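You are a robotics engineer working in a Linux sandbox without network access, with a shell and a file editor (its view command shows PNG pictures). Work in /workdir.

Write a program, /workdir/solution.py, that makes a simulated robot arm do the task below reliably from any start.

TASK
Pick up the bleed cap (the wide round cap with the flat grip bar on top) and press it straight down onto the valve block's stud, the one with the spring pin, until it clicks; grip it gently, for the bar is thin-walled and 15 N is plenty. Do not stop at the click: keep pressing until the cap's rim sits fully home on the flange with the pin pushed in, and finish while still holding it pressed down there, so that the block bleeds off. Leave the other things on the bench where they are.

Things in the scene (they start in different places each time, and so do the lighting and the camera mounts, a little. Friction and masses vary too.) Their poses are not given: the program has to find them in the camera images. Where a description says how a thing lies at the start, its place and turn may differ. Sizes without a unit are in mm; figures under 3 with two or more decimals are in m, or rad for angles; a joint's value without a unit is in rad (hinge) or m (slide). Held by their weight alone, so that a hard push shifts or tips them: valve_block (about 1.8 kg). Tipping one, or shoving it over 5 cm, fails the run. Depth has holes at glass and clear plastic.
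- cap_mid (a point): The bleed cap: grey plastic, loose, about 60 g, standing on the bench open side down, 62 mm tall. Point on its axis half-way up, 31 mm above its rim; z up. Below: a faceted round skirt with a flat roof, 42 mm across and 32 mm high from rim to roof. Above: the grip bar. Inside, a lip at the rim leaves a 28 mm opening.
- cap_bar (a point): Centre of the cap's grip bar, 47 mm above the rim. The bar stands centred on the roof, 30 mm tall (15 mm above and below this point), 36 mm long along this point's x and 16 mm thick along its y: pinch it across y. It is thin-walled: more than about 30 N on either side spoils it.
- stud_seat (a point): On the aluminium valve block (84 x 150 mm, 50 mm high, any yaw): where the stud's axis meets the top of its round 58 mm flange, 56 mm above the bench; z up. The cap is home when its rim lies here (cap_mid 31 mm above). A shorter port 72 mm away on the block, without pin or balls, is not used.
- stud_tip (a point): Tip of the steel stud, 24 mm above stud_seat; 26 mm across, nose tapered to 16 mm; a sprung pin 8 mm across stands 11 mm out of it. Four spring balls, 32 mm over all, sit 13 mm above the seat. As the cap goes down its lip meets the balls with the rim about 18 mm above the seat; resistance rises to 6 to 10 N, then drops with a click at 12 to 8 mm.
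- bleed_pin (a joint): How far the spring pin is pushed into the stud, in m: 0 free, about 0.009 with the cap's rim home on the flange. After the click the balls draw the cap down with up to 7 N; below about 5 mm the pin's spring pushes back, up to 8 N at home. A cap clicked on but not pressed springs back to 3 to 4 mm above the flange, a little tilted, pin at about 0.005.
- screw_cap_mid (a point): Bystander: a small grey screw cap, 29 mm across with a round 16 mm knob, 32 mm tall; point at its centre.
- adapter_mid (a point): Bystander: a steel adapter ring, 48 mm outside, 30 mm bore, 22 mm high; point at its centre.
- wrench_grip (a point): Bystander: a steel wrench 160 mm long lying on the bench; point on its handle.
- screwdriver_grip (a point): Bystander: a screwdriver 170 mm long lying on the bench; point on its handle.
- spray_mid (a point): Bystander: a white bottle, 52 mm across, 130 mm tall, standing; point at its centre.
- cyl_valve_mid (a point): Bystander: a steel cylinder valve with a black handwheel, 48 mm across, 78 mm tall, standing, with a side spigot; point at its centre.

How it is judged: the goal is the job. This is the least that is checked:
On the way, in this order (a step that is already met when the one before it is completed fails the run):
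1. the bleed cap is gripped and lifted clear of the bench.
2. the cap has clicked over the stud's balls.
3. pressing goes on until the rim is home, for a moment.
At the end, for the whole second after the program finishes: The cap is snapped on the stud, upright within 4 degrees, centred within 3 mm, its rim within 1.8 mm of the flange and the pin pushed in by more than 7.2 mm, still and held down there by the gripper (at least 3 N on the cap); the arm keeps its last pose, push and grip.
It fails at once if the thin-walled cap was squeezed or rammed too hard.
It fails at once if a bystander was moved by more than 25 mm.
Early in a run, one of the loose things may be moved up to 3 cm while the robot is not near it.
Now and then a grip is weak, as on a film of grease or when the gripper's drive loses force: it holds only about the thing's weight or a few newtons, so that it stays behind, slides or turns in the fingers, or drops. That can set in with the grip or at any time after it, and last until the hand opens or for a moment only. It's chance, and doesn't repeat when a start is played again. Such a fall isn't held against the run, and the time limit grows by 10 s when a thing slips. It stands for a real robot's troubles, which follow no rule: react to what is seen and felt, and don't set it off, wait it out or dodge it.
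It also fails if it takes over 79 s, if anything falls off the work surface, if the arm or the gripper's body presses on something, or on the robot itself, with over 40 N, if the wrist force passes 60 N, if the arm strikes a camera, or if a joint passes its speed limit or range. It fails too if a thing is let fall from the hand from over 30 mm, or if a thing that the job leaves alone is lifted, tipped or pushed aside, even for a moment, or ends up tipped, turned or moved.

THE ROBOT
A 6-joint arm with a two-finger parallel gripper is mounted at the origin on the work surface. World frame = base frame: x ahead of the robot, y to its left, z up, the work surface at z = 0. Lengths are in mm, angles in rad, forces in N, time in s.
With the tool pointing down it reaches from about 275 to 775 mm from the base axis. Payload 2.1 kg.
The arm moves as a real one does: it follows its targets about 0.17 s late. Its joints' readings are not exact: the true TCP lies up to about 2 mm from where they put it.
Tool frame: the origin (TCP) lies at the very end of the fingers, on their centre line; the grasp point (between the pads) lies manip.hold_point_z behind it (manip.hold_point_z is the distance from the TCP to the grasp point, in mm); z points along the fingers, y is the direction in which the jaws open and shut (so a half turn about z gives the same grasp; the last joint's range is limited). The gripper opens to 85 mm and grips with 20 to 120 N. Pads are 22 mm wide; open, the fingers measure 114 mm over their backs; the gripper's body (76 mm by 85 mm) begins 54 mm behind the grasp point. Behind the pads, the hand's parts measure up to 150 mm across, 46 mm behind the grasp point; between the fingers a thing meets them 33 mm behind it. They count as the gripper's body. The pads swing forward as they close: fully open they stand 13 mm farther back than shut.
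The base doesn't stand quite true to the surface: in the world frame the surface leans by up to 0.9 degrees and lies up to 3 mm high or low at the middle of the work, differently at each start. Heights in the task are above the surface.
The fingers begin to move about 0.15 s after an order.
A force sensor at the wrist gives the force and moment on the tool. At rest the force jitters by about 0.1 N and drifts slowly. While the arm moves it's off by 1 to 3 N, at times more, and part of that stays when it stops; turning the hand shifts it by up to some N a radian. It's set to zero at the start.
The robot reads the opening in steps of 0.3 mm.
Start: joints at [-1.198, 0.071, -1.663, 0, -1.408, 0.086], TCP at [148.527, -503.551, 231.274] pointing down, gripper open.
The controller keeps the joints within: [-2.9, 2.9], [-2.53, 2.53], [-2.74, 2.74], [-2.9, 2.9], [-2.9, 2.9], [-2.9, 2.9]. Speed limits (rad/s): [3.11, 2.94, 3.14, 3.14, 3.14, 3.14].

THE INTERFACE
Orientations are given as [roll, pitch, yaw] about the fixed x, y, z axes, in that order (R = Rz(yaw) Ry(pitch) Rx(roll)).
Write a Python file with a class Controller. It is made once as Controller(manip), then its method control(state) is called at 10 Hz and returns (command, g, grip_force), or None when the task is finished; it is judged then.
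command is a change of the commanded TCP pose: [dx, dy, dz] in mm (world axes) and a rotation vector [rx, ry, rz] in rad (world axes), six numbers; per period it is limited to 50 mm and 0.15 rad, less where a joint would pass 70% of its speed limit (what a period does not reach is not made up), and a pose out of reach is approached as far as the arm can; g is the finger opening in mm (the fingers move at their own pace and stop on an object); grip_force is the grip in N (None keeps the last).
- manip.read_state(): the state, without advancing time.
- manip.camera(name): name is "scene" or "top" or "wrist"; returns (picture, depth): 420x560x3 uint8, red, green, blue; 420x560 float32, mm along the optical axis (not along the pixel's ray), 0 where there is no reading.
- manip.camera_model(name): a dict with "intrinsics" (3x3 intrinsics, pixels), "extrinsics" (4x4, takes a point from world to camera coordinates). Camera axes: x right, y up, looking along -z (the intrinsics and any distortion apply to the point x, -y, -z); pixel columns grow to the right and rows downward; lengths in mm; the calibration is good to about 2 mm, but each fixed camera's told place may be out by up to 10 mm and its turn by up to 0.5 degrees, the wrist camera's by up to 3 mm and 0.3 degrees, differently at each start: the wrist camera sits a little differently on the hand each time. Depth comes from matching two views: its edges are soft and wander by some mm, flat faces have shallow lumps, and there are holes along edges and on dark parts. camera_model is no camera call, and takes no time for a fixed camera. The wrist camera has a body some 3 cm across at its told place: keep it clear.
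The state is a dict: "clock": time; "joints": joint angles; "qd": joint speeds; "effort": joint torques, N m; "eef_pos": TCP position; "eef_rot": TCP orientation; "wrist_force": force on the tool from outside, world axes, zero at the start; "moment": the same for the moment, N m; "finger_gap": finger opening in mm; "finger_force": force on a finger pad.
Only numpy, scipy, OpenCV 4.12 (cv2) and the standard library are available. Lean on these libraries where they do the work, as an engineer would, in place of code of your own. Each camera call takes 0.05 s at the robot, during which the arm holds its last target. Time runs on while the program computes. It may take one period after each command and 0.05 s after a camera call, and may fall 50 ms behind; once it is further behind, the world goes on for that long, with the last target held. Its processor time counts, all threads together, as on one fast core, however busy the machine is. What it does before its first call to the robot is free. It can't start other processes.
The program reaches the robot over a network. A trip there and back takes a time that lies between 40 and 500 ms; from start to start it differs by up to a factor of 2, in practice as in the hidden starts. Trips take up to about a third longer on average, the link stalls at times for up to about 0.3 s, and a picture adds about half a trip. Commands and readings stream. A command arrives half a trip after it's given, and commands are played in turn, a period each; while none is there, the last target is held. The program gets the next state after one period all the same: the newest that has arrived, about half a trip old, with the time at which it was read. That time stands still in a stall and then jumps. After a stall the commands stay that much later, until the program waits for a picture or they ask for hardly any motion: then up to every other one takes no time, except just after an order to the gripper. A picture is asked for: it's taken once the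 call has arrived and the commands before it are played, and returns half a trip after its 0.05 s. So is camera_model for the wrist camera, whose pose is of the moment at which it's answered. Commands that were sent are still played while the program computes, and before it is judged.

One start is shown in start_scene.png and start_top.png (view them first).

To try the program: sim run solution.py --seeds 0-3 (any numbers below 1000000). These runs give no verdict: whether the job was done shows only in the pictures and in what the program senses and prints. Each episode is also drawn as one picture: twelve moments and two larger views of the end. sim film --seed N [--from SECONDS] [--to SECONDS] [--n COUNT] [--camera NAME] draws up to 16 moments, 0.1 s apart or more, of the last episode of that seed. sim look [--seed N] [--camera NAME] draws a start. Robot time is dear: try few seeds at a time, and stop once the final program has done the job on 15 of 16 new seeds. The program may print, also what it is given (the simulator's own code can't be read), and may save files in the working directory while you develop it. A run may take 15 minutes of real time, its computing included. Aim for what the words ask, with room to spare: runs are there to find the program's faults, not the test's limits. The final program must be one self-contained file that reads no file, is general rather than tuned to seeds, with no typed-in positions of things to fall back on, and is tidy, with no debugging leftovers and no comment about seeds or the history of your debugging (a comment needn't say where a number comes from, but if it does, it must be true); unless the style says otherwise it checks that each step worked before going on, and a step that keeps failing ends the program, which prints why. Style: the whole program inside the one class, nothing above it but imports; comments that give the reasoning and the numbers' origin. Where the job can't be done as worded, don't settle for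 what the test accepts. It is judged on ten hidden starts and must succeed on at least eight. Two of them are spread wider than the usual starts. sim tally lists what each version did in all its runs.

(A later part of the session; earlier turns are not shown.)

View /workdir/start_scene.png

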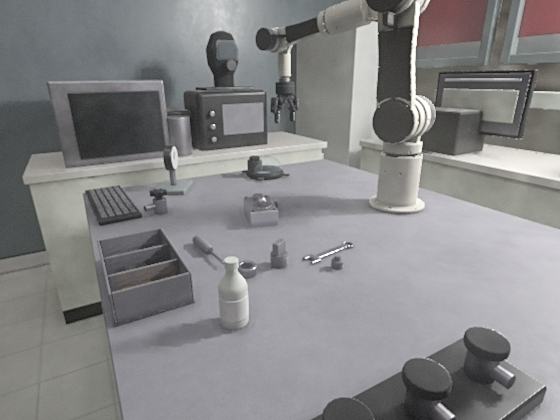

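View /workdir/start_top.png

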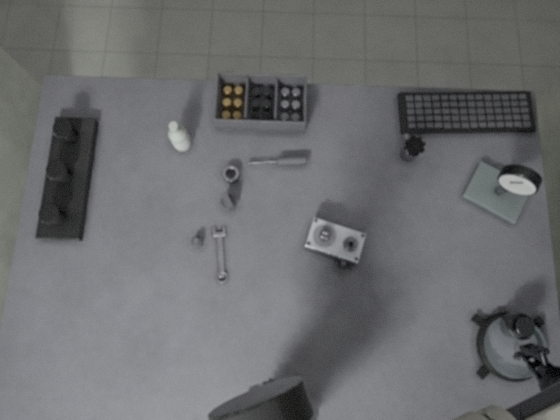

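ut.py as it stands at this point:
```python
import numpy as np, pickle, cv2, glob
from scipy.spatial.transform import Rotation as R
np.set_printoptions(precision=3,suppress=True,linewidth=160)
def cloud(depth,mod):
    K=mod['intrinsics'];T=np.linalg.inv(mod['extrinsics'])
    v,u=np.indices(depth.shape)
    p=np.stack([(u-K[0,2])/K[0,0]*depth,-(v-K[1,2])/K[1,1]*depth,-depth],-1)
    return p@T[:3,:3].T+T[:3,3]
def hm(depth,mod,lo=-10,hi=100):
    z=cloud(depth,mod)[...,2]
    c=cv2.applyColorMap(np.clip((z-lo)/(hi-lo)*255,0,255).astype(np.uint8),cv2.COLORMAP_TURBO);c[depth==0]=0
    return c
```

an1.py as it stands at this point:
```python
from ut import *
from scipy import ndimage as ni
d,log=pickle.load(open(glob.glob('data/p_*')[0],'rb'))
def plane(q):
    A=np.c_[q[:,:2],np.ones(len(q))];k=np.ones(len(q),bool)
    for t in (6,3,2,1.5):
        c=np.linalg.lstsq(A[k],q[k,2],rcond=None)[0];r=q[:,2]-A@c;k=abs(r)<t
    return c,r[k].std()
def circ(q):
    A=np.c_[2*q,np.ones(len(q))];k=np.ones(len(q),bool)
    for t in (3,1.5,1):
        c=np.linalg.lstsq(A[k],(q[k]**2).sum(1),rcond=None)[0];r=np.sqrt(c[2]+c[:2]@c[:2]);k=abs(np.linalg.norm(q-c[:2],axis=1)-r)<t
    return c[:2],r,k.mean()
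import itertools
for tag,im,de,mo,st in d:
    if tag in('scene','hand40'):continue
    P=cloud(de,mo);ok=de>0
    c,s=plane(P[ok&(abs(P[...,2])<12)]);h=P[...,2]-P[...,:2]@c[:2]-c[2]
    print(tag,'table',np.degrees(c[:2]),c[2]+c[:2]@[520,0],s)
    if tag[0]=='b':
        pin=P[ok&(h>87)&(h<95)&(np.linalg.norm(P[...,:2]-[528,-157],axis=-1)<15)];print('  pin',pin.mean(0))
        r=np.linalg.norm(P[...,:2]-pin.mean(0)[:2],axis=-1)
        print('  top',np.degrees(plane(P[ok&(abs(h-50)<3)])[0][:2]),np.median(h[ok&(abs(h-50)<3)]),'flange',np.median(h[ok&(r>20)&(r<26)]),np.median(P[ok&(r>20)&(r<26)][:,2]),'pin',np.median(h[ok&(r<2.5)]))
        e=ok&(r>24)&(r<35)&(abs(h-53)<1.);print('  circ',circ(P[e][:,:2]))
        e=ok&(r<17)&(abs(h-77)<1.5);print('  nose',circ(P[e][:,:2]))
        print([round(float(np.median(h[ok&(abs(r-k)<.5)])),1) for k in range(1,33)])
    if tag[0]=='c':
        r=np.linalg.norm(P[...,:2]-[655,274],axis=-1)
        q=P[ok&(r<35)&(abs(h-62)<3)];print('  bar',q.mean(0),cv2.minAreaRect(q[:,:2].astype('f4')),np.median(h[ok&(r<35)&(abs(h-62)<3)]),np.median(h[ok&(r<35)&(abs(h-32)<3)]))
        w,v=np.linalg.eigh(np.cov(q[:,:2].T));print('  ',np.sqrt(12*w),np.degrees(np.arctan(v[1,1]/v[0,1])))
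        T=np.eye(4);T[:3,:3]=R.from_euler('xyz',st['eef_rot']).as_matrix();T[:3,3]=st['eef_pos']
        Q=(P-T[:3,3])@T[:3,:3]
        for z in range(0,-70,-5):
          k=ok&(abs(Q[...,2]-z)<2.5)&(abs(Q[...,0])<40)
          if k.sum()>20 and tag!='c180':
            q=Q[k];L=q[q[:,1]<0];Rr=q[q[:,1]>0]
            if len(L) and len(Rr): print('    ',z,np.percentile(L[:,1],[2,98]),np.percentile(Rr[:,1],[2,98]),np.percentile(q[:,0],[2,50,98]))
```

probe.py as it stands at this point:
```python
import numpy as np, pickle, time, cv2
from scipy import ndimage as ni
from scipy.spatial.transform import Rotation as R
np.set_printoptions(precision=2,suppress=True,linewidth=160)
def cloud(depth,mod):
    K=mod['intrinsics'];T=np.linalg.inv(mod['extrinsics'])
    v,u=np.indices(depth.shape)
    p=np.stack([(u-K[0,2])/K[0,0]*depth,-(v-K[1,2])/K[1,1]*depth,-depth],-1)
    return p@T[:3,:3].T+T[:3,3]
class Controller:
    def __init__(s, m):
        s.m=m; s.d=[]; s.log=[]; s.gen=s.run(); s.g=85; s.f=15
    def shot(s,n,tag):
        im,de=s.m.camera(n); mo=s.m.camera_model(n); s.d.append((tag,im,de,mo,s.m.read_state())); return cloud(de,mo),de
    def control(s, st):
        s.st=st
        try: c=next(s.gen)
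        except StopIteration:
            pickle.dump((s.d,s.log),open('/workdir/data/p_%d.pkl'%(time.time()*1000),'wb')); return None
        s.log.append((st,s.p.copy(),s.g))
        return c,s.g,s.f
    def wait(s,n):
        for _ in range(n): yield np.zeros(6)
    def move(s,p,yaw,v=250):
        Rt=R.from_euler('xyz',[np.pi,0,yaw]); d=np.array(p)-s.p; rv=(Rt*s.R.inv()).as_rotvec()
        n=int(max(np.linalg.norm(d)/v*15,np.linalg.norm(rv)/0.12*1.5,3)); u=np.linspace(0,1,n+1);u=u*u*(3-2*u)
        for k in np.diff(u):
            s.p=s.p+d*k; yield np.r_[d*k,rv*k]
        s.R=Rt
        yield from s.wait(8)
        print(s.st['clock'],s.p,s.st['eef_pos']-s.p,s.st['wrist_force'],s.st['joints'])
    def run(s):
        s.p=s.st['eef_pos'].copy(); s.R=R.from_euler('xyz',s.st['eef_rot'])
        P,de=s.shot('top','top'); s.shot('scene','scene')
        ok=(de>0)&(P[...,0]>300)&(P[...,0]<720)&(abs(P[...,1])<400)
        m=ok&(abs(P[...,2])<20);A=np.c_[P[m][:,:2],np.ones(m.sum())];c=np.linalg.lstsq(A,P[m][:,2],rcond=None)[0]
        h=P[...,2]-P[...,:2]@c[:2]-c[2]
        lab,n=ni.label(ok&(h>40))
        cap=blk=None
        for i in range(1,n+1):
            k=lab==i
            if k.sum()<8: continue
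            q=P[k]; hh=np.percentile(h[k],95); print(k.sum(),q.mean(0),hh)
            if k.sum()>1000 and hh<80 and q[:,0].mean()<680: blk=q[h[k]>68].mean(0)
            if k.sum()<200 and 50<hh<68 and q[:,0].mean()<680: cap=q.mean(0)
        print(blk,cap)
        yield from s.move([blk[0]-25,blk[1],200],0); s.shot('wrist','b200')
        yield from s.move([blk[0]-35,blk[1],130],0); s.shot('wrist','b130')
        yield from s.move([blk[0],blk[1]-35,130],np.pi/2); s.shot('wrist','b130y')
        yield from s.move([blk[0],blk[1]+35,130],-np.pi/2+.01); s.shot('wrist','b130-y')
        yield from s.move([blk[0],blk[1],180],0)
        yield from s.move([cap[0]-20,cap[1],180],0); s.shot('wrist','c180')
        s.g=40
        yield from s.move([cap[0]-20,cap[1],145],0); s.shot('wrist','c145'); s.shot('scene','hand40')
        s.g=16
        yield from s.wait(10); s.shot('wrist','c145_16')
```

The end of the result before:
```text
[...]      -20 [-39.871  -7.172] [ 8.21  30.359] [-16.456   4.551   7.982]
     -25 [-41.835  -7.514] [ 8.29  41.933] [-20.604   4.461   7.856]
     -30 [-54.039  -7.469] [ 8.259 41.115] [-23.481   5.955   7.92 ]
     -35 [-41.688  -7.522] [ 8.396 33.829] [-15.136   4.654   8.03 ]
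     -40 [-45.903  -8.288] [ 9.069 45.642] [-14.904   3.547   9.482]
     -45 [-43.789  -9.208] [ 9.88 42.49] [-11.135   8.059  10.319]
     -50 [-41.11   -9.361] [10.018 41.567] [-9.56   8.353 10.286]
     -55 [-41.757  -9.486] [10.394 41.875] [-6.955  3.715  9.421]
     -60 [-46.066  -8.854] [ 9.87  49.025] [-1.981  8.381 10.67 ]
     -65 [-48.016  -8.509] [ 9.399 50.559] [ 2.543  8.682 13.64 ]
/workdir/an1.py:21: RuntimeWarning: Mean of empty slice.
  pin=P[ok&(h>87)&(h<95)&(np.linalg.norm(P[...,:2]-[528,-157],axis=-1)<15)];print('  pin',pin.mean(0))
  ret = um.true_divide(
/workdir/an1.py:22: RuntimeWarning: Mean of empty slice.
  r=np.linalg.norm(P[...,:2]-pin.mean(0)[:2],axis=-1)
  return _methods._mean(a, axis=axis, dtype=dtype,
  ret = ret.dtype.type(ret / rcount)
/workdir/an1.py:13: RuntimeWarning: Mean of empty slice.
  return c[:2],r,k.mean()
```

```bash
cd /workdir; sed -i 's/axis=-1)<15)\];print/axis=-1)<40)];print/' an1.py; python3 an1.py 2>&1 | head -26
```

```text
top table [0.293 0.6  ] 5.137888709784957 0.8450769117313728
b200 table [0.025 0.555] -2.0796491972829094 0.6636853744249045
  pin [ 525.918 -134.56    86.709]
  top [-0.015  0.559] 50.09621236081119 flange 57.092999286818376 53.733226915327634 pin 90.95817668725786
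  circ (array([ 525.575, -133.76 ]), np.float64(29.18773493414814), np.float64(0.8865435356200527))
  nose (array([ 526.005, -134.306]), np.float64(9.932879539868374), np.float64(0.36663007683863885))
[91.2, 90.8, 89.7, 80.9, 76.8, 76.7, 77.2, 77.9, 79.4, 280.9, 278.3, 277.3, 276.6, 276.5, 274.9, 70.1, 65.1, 57.9, 56.9, 56.4, 56.4, 56.4, 56.5, 56.8, 240.8, 237.0, 240.6, 243.0, 241.4, 233.1, 220.2, 50.9]
b130 table [0.023 0.55 ] -2.0291762596184615 0.6306988864024485
  pin [ 526.072 -134.841   87.035]
  top [-0.013  0.57 ] 50.10896840346612 flange 56.627555169073105 53.31050572354249 pin 91.07467947775949
  circ (array([ 525.683, -133.827]), np.float64(29.195218168754444), np.float64(0.9323144104803494))
  nose (array([ 526.296, -134.559]), np.float64(9.937180326309592), np.float64(0.3634564643799472))
[91.2, 91.1, 89.9, 81.1, 76.8, 76.6, 77.1, 78.1, 78.3, 77.5, 76.3, 75.0, 73.7, 71.8, 66.1, 57.6, 56.4, 56.3, 57.1, 206.1, 204.9, 56.9, 56.5, 56.4, 56.3, 56.2, 56.1, 55.5, 53.9, 51.6, 50.8, 51.2]
b130y table [0.233 0.67 ] -1.5499927731676966 0.628800455283658
  pin [ 530.5   -136.959   87.294]
  top [0.229 0.666] 50.10652406047066 flange 56.12849679239336 53.02159090898586 pin 91.14300305284871
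  circ (array([ 530.787, -136.724]), np.float64(29.18697423285678), np.float64(0.9271653543307087))
  nose (array([ 530.592, -136.765]), np.float64(9.724152054089123), np.float64(0.3126463700234192))
[91.1, 91.1, 90.5, 84.4, 77.2, 76.4, 76.4, 77.8, 78.4, 77.5, 76.2, 75.1, 73.9, 71.7, 65.6, 58.1, 56.7, 56.4, 56.2, 56.1, 56.2, 56.1, 56.1, 56.1, 56.1, 56.1, 56.0, 55.5, 53.5, 51.1, 50.2, 50.1]
b130-y table [-0.101  0.748] -1.50737995971786 0.6320481506600799
  pin [ 528.796 -130.514   87.095]
  top [-0.101  0.765] 50.09747246997624 flange 56.20661807108262 52.95644695862478 pin 91.06175579808297
  circ (array([ 528.338, -129.003]), np.float64(29.0181886939873), np.float64(0.9089026915113871))
  nose (array([ 528.388, -130.285]), np.float64(10.037670975520353), np.float64(0.38132573057733427))
[91.2, 91.1, 87.1, 77.4, 76.8, 76.7, 77.4, 78.5, 78.2, 77.5, 76.3, 74.9, 72.9, 70.1, 62.6, 56.7, 56.5, 56.4, 56.3, 56.3, 56.2, 56.1, 56.1, 56.2, 56.3, 56.3, 56.1, 55.5, 54.6, 53.2, 51.5, 51.0]
c180 table [-0.036  0.471] -1.0359444546386525 0.6481943889204417
```

```bash
cd /workdir; python3 - <<'E'
s=open('probe.py').read()
i=s.index("        yield from s.move([blk[0]-25")
s=s[:i]+'''        s.g=40
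        yield from s.move([cap[0]-20,cap[1],170],0)
        P,de=s.shot('wrist','c170'); ok=de>0
        def hts(P,ok):
            m=ok&(abs(P[...,2])<8);A=np.c_[P[m][:,:2],np.ones(m.sum())];c=np.linalg.lstsq(A,P[m][:,2],rcond=None)[0]
            return P[...,2]-P[...,:2]@c[:2]-c[2]
        h=hts(P,ok)
        q=P[ok&(np.linalg.norm(P[...,:2]-cap[:2],axis=-1)<40)&(abs(h-62)<3)]
        w,v=np.linalg.eigh(np.cov(q[:,:2].T));yaw=np.arctan(v[1,1]/v[0,1]);c=np.median(q,0)+[3.7,0.6,0]
        yield from s.move([c[0],c[1],170],yaw)
        yield from s.move([c[0],c[1],c[2]+10],yaw); s.shot('wrist','pre')
        yield from s.move([c[0],c[1],c[2]-28.5],yaw,100)
        s.f=15
        for g in (18,17,16.5,16,15.5,15,14,12,0):
            s.g=g
            yield from s.wait(10); print(g,s.st['finger_gap'],s.st['finger_force'],s.st['wrist_force'])
        yield from s.move([c[0],c[1],c[2]-10],yaw,100); s.shot('wrist','held')
        yield from s.move([c[0],c[1],180],yaw)
        yield from s.move([blk[0]-55,blk[1]+15,150],0); P,de=s.shot('wrist','heldb'); ok=de>0;h=hts(P,ok)
        r=np.linalg.norm(P[...,:2]-[526,-134],axis=-1)
        pin=P[ok&(r<6)&(abs(h-91)<3)].mean(0); print(pin)
        seat=np.array([529.5,-133.2,pin[2]-35])
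        yield from s.move(seat+[0,0,33.5+26],0,100); s.shot('wrist','over')
        f0=s.st['wrist_force'].copy()
        for k in range(200):
            f=s.st['wrist_force']-f0; z=s.st['eef_pos'][2]-seat[2]-33.5; zc=s.p[2]-seat[2]-33.5
            print('%.2f %.2f %.2f'%(s.st['clock'],zc,z),f,s.st['moment'],round(s.st['finger_force'],1))
            if f[2]>15 or zc<-6: break
            d=-0.4 if zc>3 else -0.12
            s.p[2]+=d; yield np.array([0,0,d,0,0,0])
        for k in range(15):
            yield np.zeros(6); print(s.st['eef_pos']-s.p,s.st['wrist_force']-f0)
        s.shot('wrist','home')
'''
open('probe2.py','w').write(s.replace('data/p_','data/q_'))
E
sim run probe2.py --seeds 2
```

```text
seed 2: ran (41.48 s)
  peaks (forces smoothed over 0.04 s; joint_speed as a share of its limit): {'wrist_N': 18.39, 'joint_speed': 0.31}
  printed:
    121 [ 712.72 -294.8    71.3 ] 80.56353488961503
    187 [711.81 317.7   90.2 ] 116.95749748646702
    85 [655.51 274.43  62.36] 61.248015729329154
    1476 [ 512.07 -183.39   56.42] 65.90483922398457
    [ 528.72 -156.87   80.02] [655.51 274.43  62.36]
    6.7167 [635.51 274.43 170.  ] [-0.02 -0.09  0.26] [ 0.35 -0.   -0.2 ] [ 0.47  0.59 -1.15 -0.   -1.4   0.47]
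    8.3167 [647.9  270.68 170.  ] [-0.05  0.03  0.27] [-0.02  0.08  0.08] [ 0.46  0.62 -1.11 -0.   -1.41  0.8 ]
    9.6083 [647.9  270.68  73.05] [0.15 0.04 0.64] [-0.11 -0.09  0.15] [ 0.46  0.69 -1.2  -0.   -1.25  0.8 ]
    11.325 [647.9  270.68  34.55] [ 0.08 -0.06  0.37] [-0.01 -0.39  0.1 ] [ 0.46  0.73 -1.22 -0.   -1.19  0.8 ]
    18 18.090000000000003 0.0 [-0.08 -0.43  0.1 ]
    17 17.085 0.0 [ 0.24 -0.39  0.03]
    16.5 16.415 0.09488044772297144 [ 0.21 -0.05 -0.08]
    16 16.080000000000002 3.813159205019474 [0.13 0.23 2.62]
    15.5 15.745000000000003 14.148344546556473 [-0.48  0.32  6.9 ]
    15 15.745000000000003 20.18162727355957 [-0.63  0.3   7.97]
    14 15.745000000000003 20.181822180747986 [-0.72  0.24  8.23]
    12 15.745000000000003 20.1818785071373 [-0.99  0.43  8.15]
    0 15.745000000000003 20.181437730789185 [-0.7   0.43  8.23]
    21.425 [647.9  270.68  53.05] [-0.   -0.11  0.21] [ 0.02  0.55 -1.  ] [ 0.46  0.71 -1.21 -0.   -1.21  0.8 ]
    23.35 [647.9  270.68 180.  ] [-0.08 -0.08  0.01] [-0.01  0.17 -0.52] [ 0.46  0.62 -1.09 -0.   -1.43  0.8 ]
    26.7583 [ 473.72 -141.87  150.  ] [0.02 0.06 0.2 ] [-0.09 -0.27 -1.09] [-0.2   0.04 -1.86  0.   -1.24 -0.2 ]
    [ 525.84 -135.05   87.18]
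    28.9333 [ 529.5  -133.2   111.68] [-0.01 -0.07  0.32] [ 0.17  0.03 -0.8 ] [-0.16  0.22 -1.74  0.   -1.18 -0.16]
    28.93 26.00 26.32 [0. 0. 0.] [-0. -0.  0.] 19.6
    29.46 25.60 26.20 [-0.02 -0.05  0.07] [-0. -0. -0.] 19.6
    29.56 25.20 26.20 [ 0.01 -0.11  0.66] [-0.01  0.01  0.  ] 19.6
    29.67 24.80 26.12 [-0.01 -0.22  0.16] [-0.    0.01  0.01] 19.6
    29.76 24.40 25.92 [-0.36  0.    0.09] [-0.    0.   -0.01] 19.6
    29.87 24.00 25.65 [-0.38 -0.35  0.06] [-0. -0. -0.] 19.6
    29.96 23.60 25.40 [-0.52 -0.65  0.13] [-0.   -0.   -0.01] 19.6
    30.06 23.20 24.89 [-0.25 -0.18  0.02] [ 0.    0.   -0.01] 19.6
    30.17 22.80 24.31 [-0.42  0.09  0.41] [ 0.   -0.    0.01] 19.6
    30.27 22.40 23.85 [-0.38  0.01  0.18] [-0.   -0.01 -0.  ] 19.6
    30.37 22.00 23.41 [-0.29  0.02  0.1 ] [-0.    0.01 -0.  ] 19.6
    30.46 21.60 23.03 [-0.58 -0.1  -0.02] [-0.    0.01  0.  ] 19.6
    30.57 21.20 22.57 [-0.17 -0.25 -0.3 ] [-0.   -0.   -0.01] 19.6
    30.67 20.80 22.17 [-0.48  0.02  0.36] [ 0.  0. -0.] 19.6
    30.77 20.40 21.76 [-0.08 -0.08  0.15] [ 0. -0. -0.] 19.6
    30.86 20.00 21.39 [-0.45 -0.13  0.22] [0.   0.01 0.  ] 19.6
    30.96 19.60 20.98 [-0.47 -0.24  0.27] [-0.01  0.   -0.01] 19.6
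    31.06 19.20 20.59 [-0.01 -0.17  0.01] [-0.01  0.01  0.  ] 19.6
    31.16 18.80 20.19 [-0.1  -0.    0.08] [ 0.   -0.01 -0.  ] 19.6
    31.27 18.40 19.76 [ 0.29 -0.11  0.08] [-0.   -0.03 -0.01] 19.6
    31.36 18.00 19.45 [ 0.27 -0.27  0.68] [ 0.   -0.08 -0.01] 19.6
    31.46 17.60 19.13 [ 0.6  -0.05  1.11] [-0.01 -0.17 -0.01] 19.6
    31.56 17.20 18.82 [1.02 0.09 1.95] [-0.02 -0.29 -0.  ] 19.8
    31.67 16.80 18.51 [ 1.92 -0.41  3.4 ] [-0.08 -0.43 -0.  ] 20.0
    31.77 16.40 18.22 [ 2.43 -0.7   4.49] [-0.18 -0.59 -0.  ] 20.2
    31.87 16.00 17.91 [ 2.83 -0.93  6.16] [-0.32 -0.7  -0.  ] 20.4
    31.96 15.60 17.63 [ 2.72 -0.48  7.31] [-0.26 -0.7  -0.  ] 20.5
    32.07 15.20 17.39 [ 2.27 -0.38  9.35] [-0.17 -0.59 -0.  ] 20.8
    32.16 14.80 17.17 [ 1.93 -0.13 10.69] [-0.16 -0.48 -0.  ] 21.0
    32.26 14.40 16.88 [ 1.68 -0.37 11.27] [-0.18 -0.45 -0.01] 21.0
    32.37 14.00 16.51 [ 1.88 -0.37 11.59] [-0.19 -0.44 -0.  ] 21.1
    32.46 13.60 16.16 [ 1.4  -0.46 11.69] [-0.2  -0.44 -0.01] 21.1
    32.57 13.20 15.73 [ 1.56 -0.7  11.36] [-0.22 -0.47  0.  ] 21.1
    32.66 12.80 15.33 [ 1.86 -1.04 11.03] [-0.23 -0.5   0.  ] 21.1
    32.77 12.40 14.88 [ 1.89 -0.92 10.2 ] [-0.26 -0.54 -0.01] 21.0
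    32.87 12.00 14.45 [ 1.88 -1.05  9.14] [-0.27 -0.58 -0.  ] 20.9
    32.96 11.60 14.00 [ 2.14 -1.17  8.12] [-0.29 -0.64 -0.  ] 20.7
    33.05 11.20 13.50 [ 2.73 -1.27  6.93] [-0.32 -0.73  0.  ] 20.5
    33.16 10.80 12.94 [ 2.92 -1.67  6.08] [-0.35 -0.78  0.  ] 20.4
    33.26 10.40 12.44 [ 3.43 -1.57  5.47] [-0.37 -0.88 -0.  ] 20.3
    33.37 10.00 11.74 [ 3.37 -0.82  3.73] [-0.21 -0.82  0.  ] 20.0
    33.46 9.60 11.01 [ 3.11 -0.51  2.36] [-0.12 -0.76  0.  ] 19.8
    33.56 9.20 10.33 [ 2.77 -0.22  0.68] [-0.09 -0.7   0.01] 19.6
    33.67 8.80 9.82 [ 2.23 -0.01 -0.56] [-0.08 -0.63 -0.  ] 19.5
    33.76 8.40 9.54 [ 1.65 -0.49  0.3 ] [-0.05 -0.5  -0.01] 19.7
    33.86 8.00 9.30 [ 1.04 -0.15 -0.05] [-0.04 -0.4  -0.  ] 19.6
    33.97 7.60 8.88 [ 1.39 -0.51 -0.8 ] [-0.03 -0.35  0.01] 19.5
    34.06 7.20 8.49 [ 1.47 -0.25 -1.03] [-0.03 -0.33 -0.  ] 19.5
    34.16 6.80 8.09 [ 1.02 -0.   -1.9 ] [-0.   -0.29 -0.  ] 19.5
    34.26 6.40 7.70 [ 1.14 -0.   -1.85] [-0.   -0.22  0.  ] 19.5
    34.36 6.00 7.36 [ 0.36 -0.06 -1.69] [ 0.   -0.16  0.  ] 19.5
    34.47 5.60 6.98 [ 0.46  0.09 -1.67] [ 0.01 -0.09  0.01] 19.6
    34.47 5.20 6.98 [ 0.46  0.09 -1.67] [ 0.01 -0.09  0.01] 19.6
    34.67 4.80 6.38 [-0.38  0.14  0.54] [-0.    0.05 -0.01] 19.8
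    34.77 4.40 6.16 [-0.84  0.26  2.03] [ 0.03  0.15 -0.  ] 20.1
    34.87 4.00 5.86 [-1.27  0.07  3.63] [ 0.05  0.2  -0.  ] 20.2
    34.95 3.60 5.55 [-1.29  0.18  3.96] [0.06 0.2  0.  ] 20.3
    35.06 3.20 5.04 [-1.48  0.18  4.08] [0.08 0.18 0.  ] 20.3
    35.17 2.80 4.54 [-1.21  0.56  4.4 ] [ 0.1   0.15 -0.01] 20.4
    35.26 2.68 4.14 [-0.52  0.38  4.87] [ 0.11  0.14 -0.  ] 20.4
    35.37 2.56 3.69 [-0.86  0.65  5.14] [0.13 0.11 0.  ] 20.5
    35.47 2.44 3.29 [-0.8   0.69  5.18] [0.14 0.09 0.01] 20.5
    35.55 2.32 3.08 [-0.72  0.66  5.43] [ 0.15  0.07 -0.  ] 20.5
    35.66 2.20 2.92 [-0.65  0.81  5.45] [0.16 0.05 0.02] 20.5
    35.76 2.08 2.79 [-0.15  0.46  5.32] [ 0.16  0.04 -0.  ] 20.5
    35.86 1.96 2.66 [0.12 0.72 5.99] [0.16 0.02 0.  ] 20.6
    35.96 1.84 2.53 [-0.07  0.6   5.89] [0.16 0.03 0.  ] 20.6
    36.07 1.72 2.42 [-0.64  0.49  6.09] [0.09 0.04 0.01] 20.6
    36.16 1.60 2.31 [-0.39  0.78  5.82] [ 0.1   0.05 -0.01] 20.6
    36.26 1.48 2.19 [-0.58  0.7   6.13] [ 0.1   0.04 -0.01] 20.6
    36.36 1.36 2.08 [-0.42  0.49  6.09] [0.11 0.05 0.  ] 20.6
    36.47 1.24 1.95 [-0.56  0.67  6.21] [ 0.12  0.06 -0.  ] 20.6
    36.57 1.12 1.84 [-0.38  0.52  6.53] [ 0.13  0.05 -0.  ] 20.6
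    36.66 1.00 1.75 [-0.56  0.74  6.35] [ 0.13  0.06 -0.  ] 20.6
    36.76 0.88 1.63 [-0.56  0.8   6.46] [0.14 0.07 0.  ] 20.6
    36.86 0.76 1.51 [-0.53  0.67  6.42] [ 0.15  0.07 -0.01] 20.6
    36.97 0.64 1.39 [-0.56  1.01  6.7 ] [0.16 0.07 0.  ] 20.7
    37.07 0.52 1.28 [-0.32  1.12  6.55] [ 0.15  0.07 -0.  ] 20.7
    37.16 0.40 1.18 [-0.45  0.66  6.61] [ 0.17  0.09 -0.  ] 20.7
    37.26 0.28 1.06 [-0.32  1.05  6.52] [ 0.17  0.08 -0.01] 20.7
    37.36 0.16 0.94 [-0.37  1.41  7.2 ] [0.17 0.1  0.  ] 20.7
    37.46 0.04 0.82 [-0.6   0.95  7.  ] [ 0.18  0.1  -0.01] 20.7
    37.57 -0.08 0.78 [-0.95  0.94  8.59] [0.2  0.17 0.01] 21.0
    37.59 -0.20 0.77 [-1.    1.01  8.72] [0.2 0.2 0. ] 21.0
    37.59 -0.32 0.77 [-1.    1.01  8.72] [0.2 0.2 0. ] 21.0
    37.87 -0.44 0.75 [-1.99  1.1  11.55] [0.23 0.41 0.01] 21.4
    37.96 -0.56 0.74 [-2.33  0.94 12.78] [0.22 0.44 0.01] 21.5
    38.07 -0.68 0.72 [-2.86  0.54 14.23] [0.23 0.57 0.02] 21.8
    38.16 -0.80 0.72 [-3.22  0.88 15.43] [0.25 0.65 0.03] 21.9
    [ 0.2  -0.09  1.52] [-3.84  0.61 16.57]
    [ 0.21 -0.09  1.5 ] [-3.74  0.78 17.73]
    [ 0.24 -0.09  1.5 ] [-4.12  0.58 18.59]
    [ 0.29 -0.11  1.5 ] [-4.42  0.91 18.9 ]
    [ 0.28 -0.1   1.49] [-4.28  0.49 18.61]
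    [ 0.28 -0.11  1.49] [-4.39  0.41 18.65]
    [ 0.28 -0.1   1.5 ] [-4.44  0.45 18.84]
    [ 0.29 -0.11  1.5 ] [-4.54  0.64 18.87]
    [ 0.28 -0.1   1.49] [-4.18  0.77 18.76]
    [ 0.28 -0.1   1.5 ] [-4.36  0.51 18.83]
    [ 0.28 -0.1   1.5 ] [-4.42  0.41 18.75]
    [ 0.29 -0.1   1.5 ] [-4.35  0.42 18.77]
    [ 0.29 -0.1   1.5 ] [-4.3   0.51 18.65]
    [ 0.28 -0.1   1.49] [-4.4   0.59 18.81]
    [ 0.28 -0.1   1.49] [-4.26  0.48 18.72]
seed 2 drawn, picture: /workdir/pics/film_3_2.png
1 run
```

```bash
cd /workdir; python3 -c "
from ut import *
d,log=pickle.load(open(glob.glob('data/q_*')[0],'rb'))
t=[]
for tag,im,de,mo,st in d[3:]:
  T=np.eye(4);T[:3,:3]=R.from_euler('xyz',st['eef_rot']).as_matrix();T[:3,3]=st['eef_pos']
  m2=dict(mo);m2['extrinsics']=mo['extrinsics']@T
  t.append(np.hstack([im[...,::-1],hm(de,m2,-60,60)]))
cv2.imwrite('pics/a.png',np.vstack([np.hstack(t[0:2]),np.hstack([t[2],t[4]])]))
"
```

View /workdir/pics/a.png

View /workdir/pics/film_3_2.png

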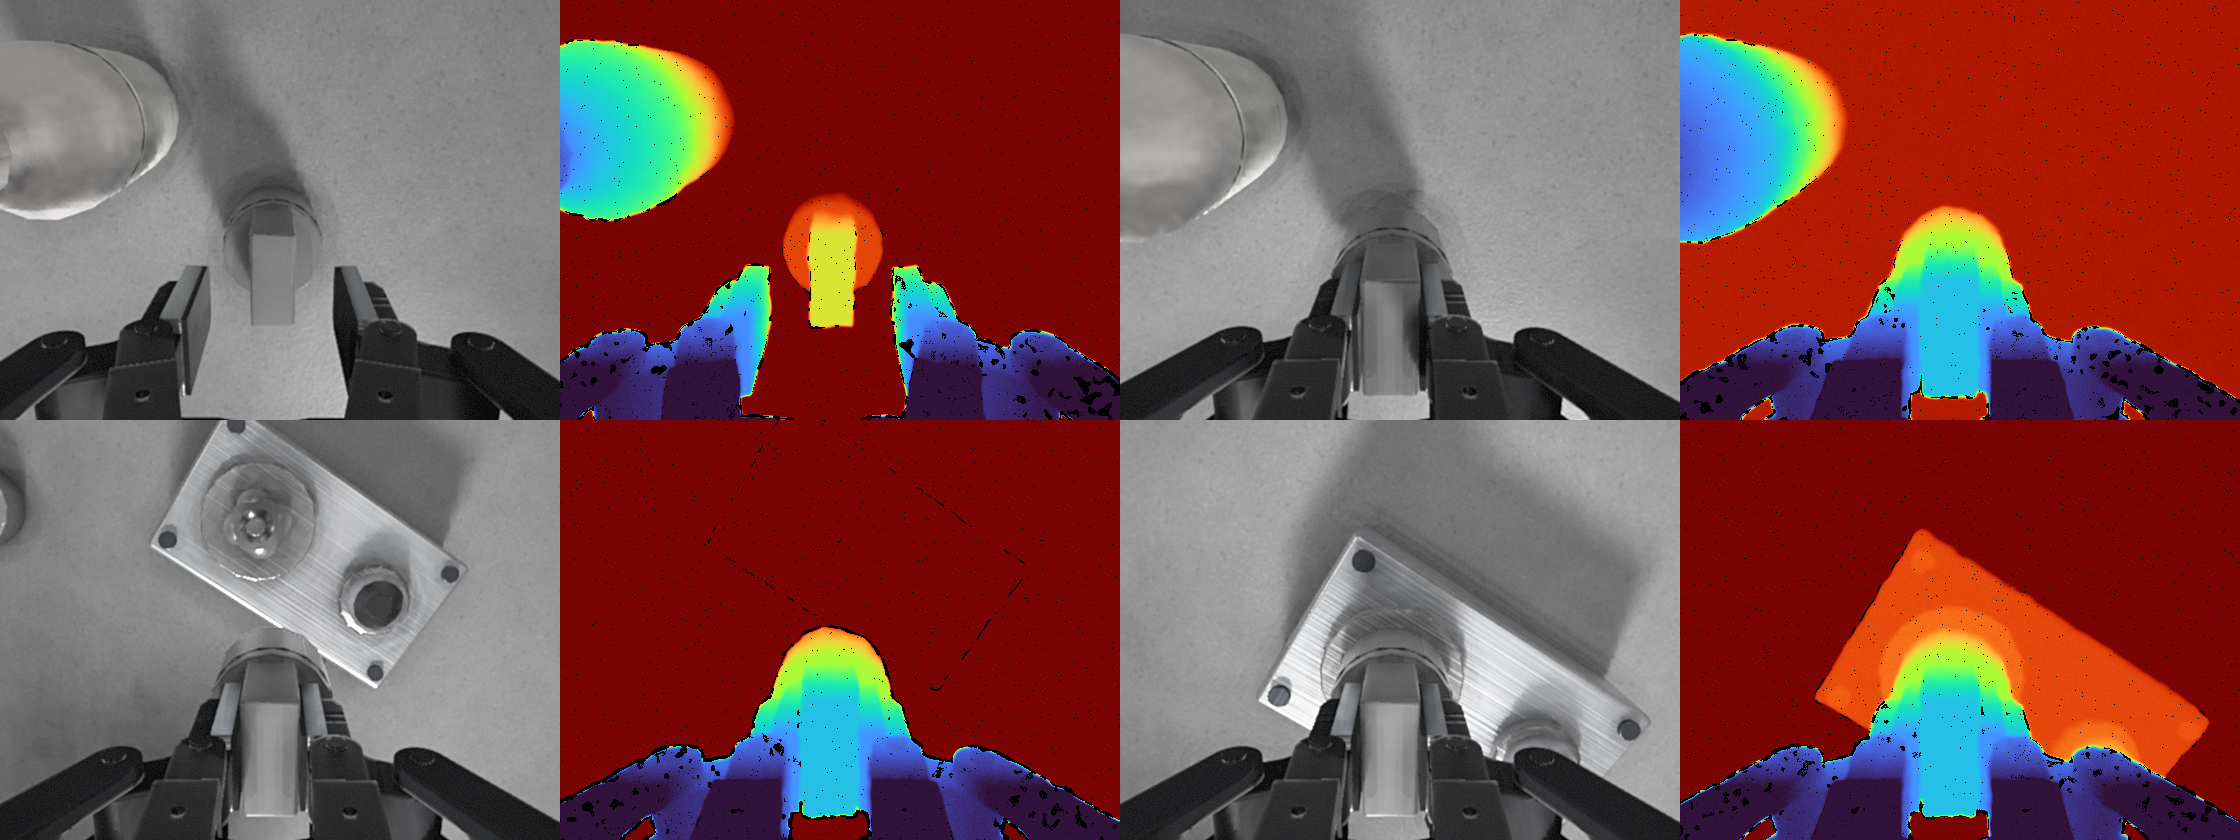

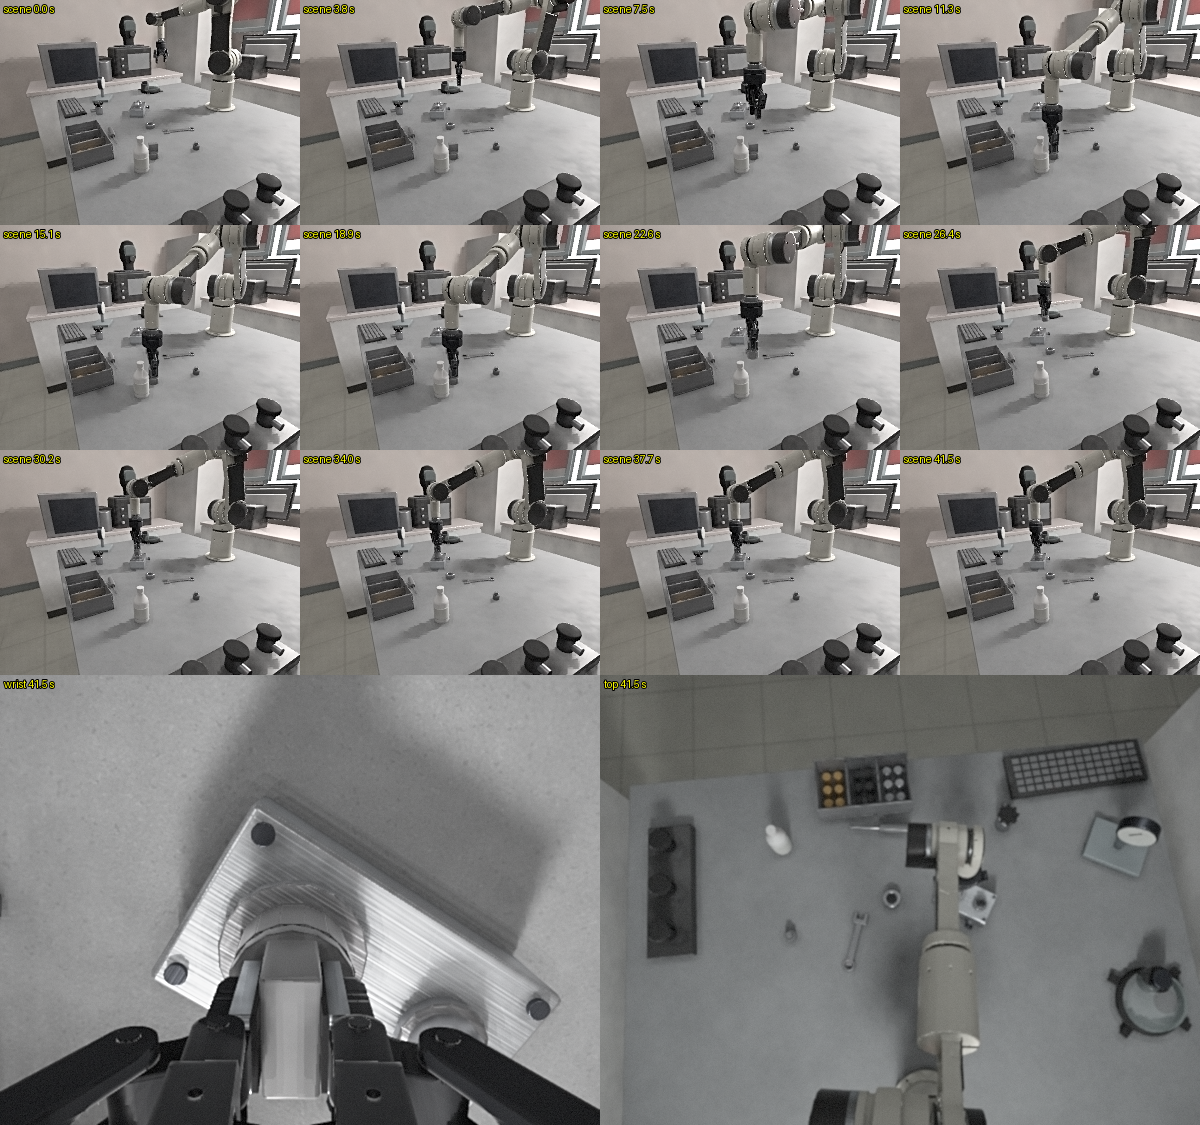

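```bash
cd /workdir; for s in $(seq 10 39); do sim look --seed $s --camera top >/dev/null; done; python3 -c "
from ut import *
ims=[cv2.putText(cv2.imread('pics/look_%d.png'%i)[70:320,110:450].copy(),str(i),(5,240),0,.7,(0,255,255),2) for i in range(10,40)]
cv2.imwrite('pics/a.png',np.vstack([np.hstack(ims[i:i+6]) for i in range(0,30,6)]))"; rm pics/look_*
```

View /workdir/pics/a.png

```text
[ WARN:0@0.392] global loadsave.cpp:275 findDecoder imread_('pics/look_37.png'): can't open/read file: check file path/integrity
Traceback (most recent call last):
  File "<string>", line 3, in <module>
    ims=[cv2.putText(cv2.imread('pics/look_%d.png'%i)[70:320,110:450].copy(),str(i),(5,240),0,.7,(0,255,255),2) for i in range(10,40)]
                     ~~~~~~~~~~~~~~~~~~~~~~~~~~~~~~~~^^^^^^^^^^^^^^^^
TypeError: 'NoneType' object is not subscriptable
```

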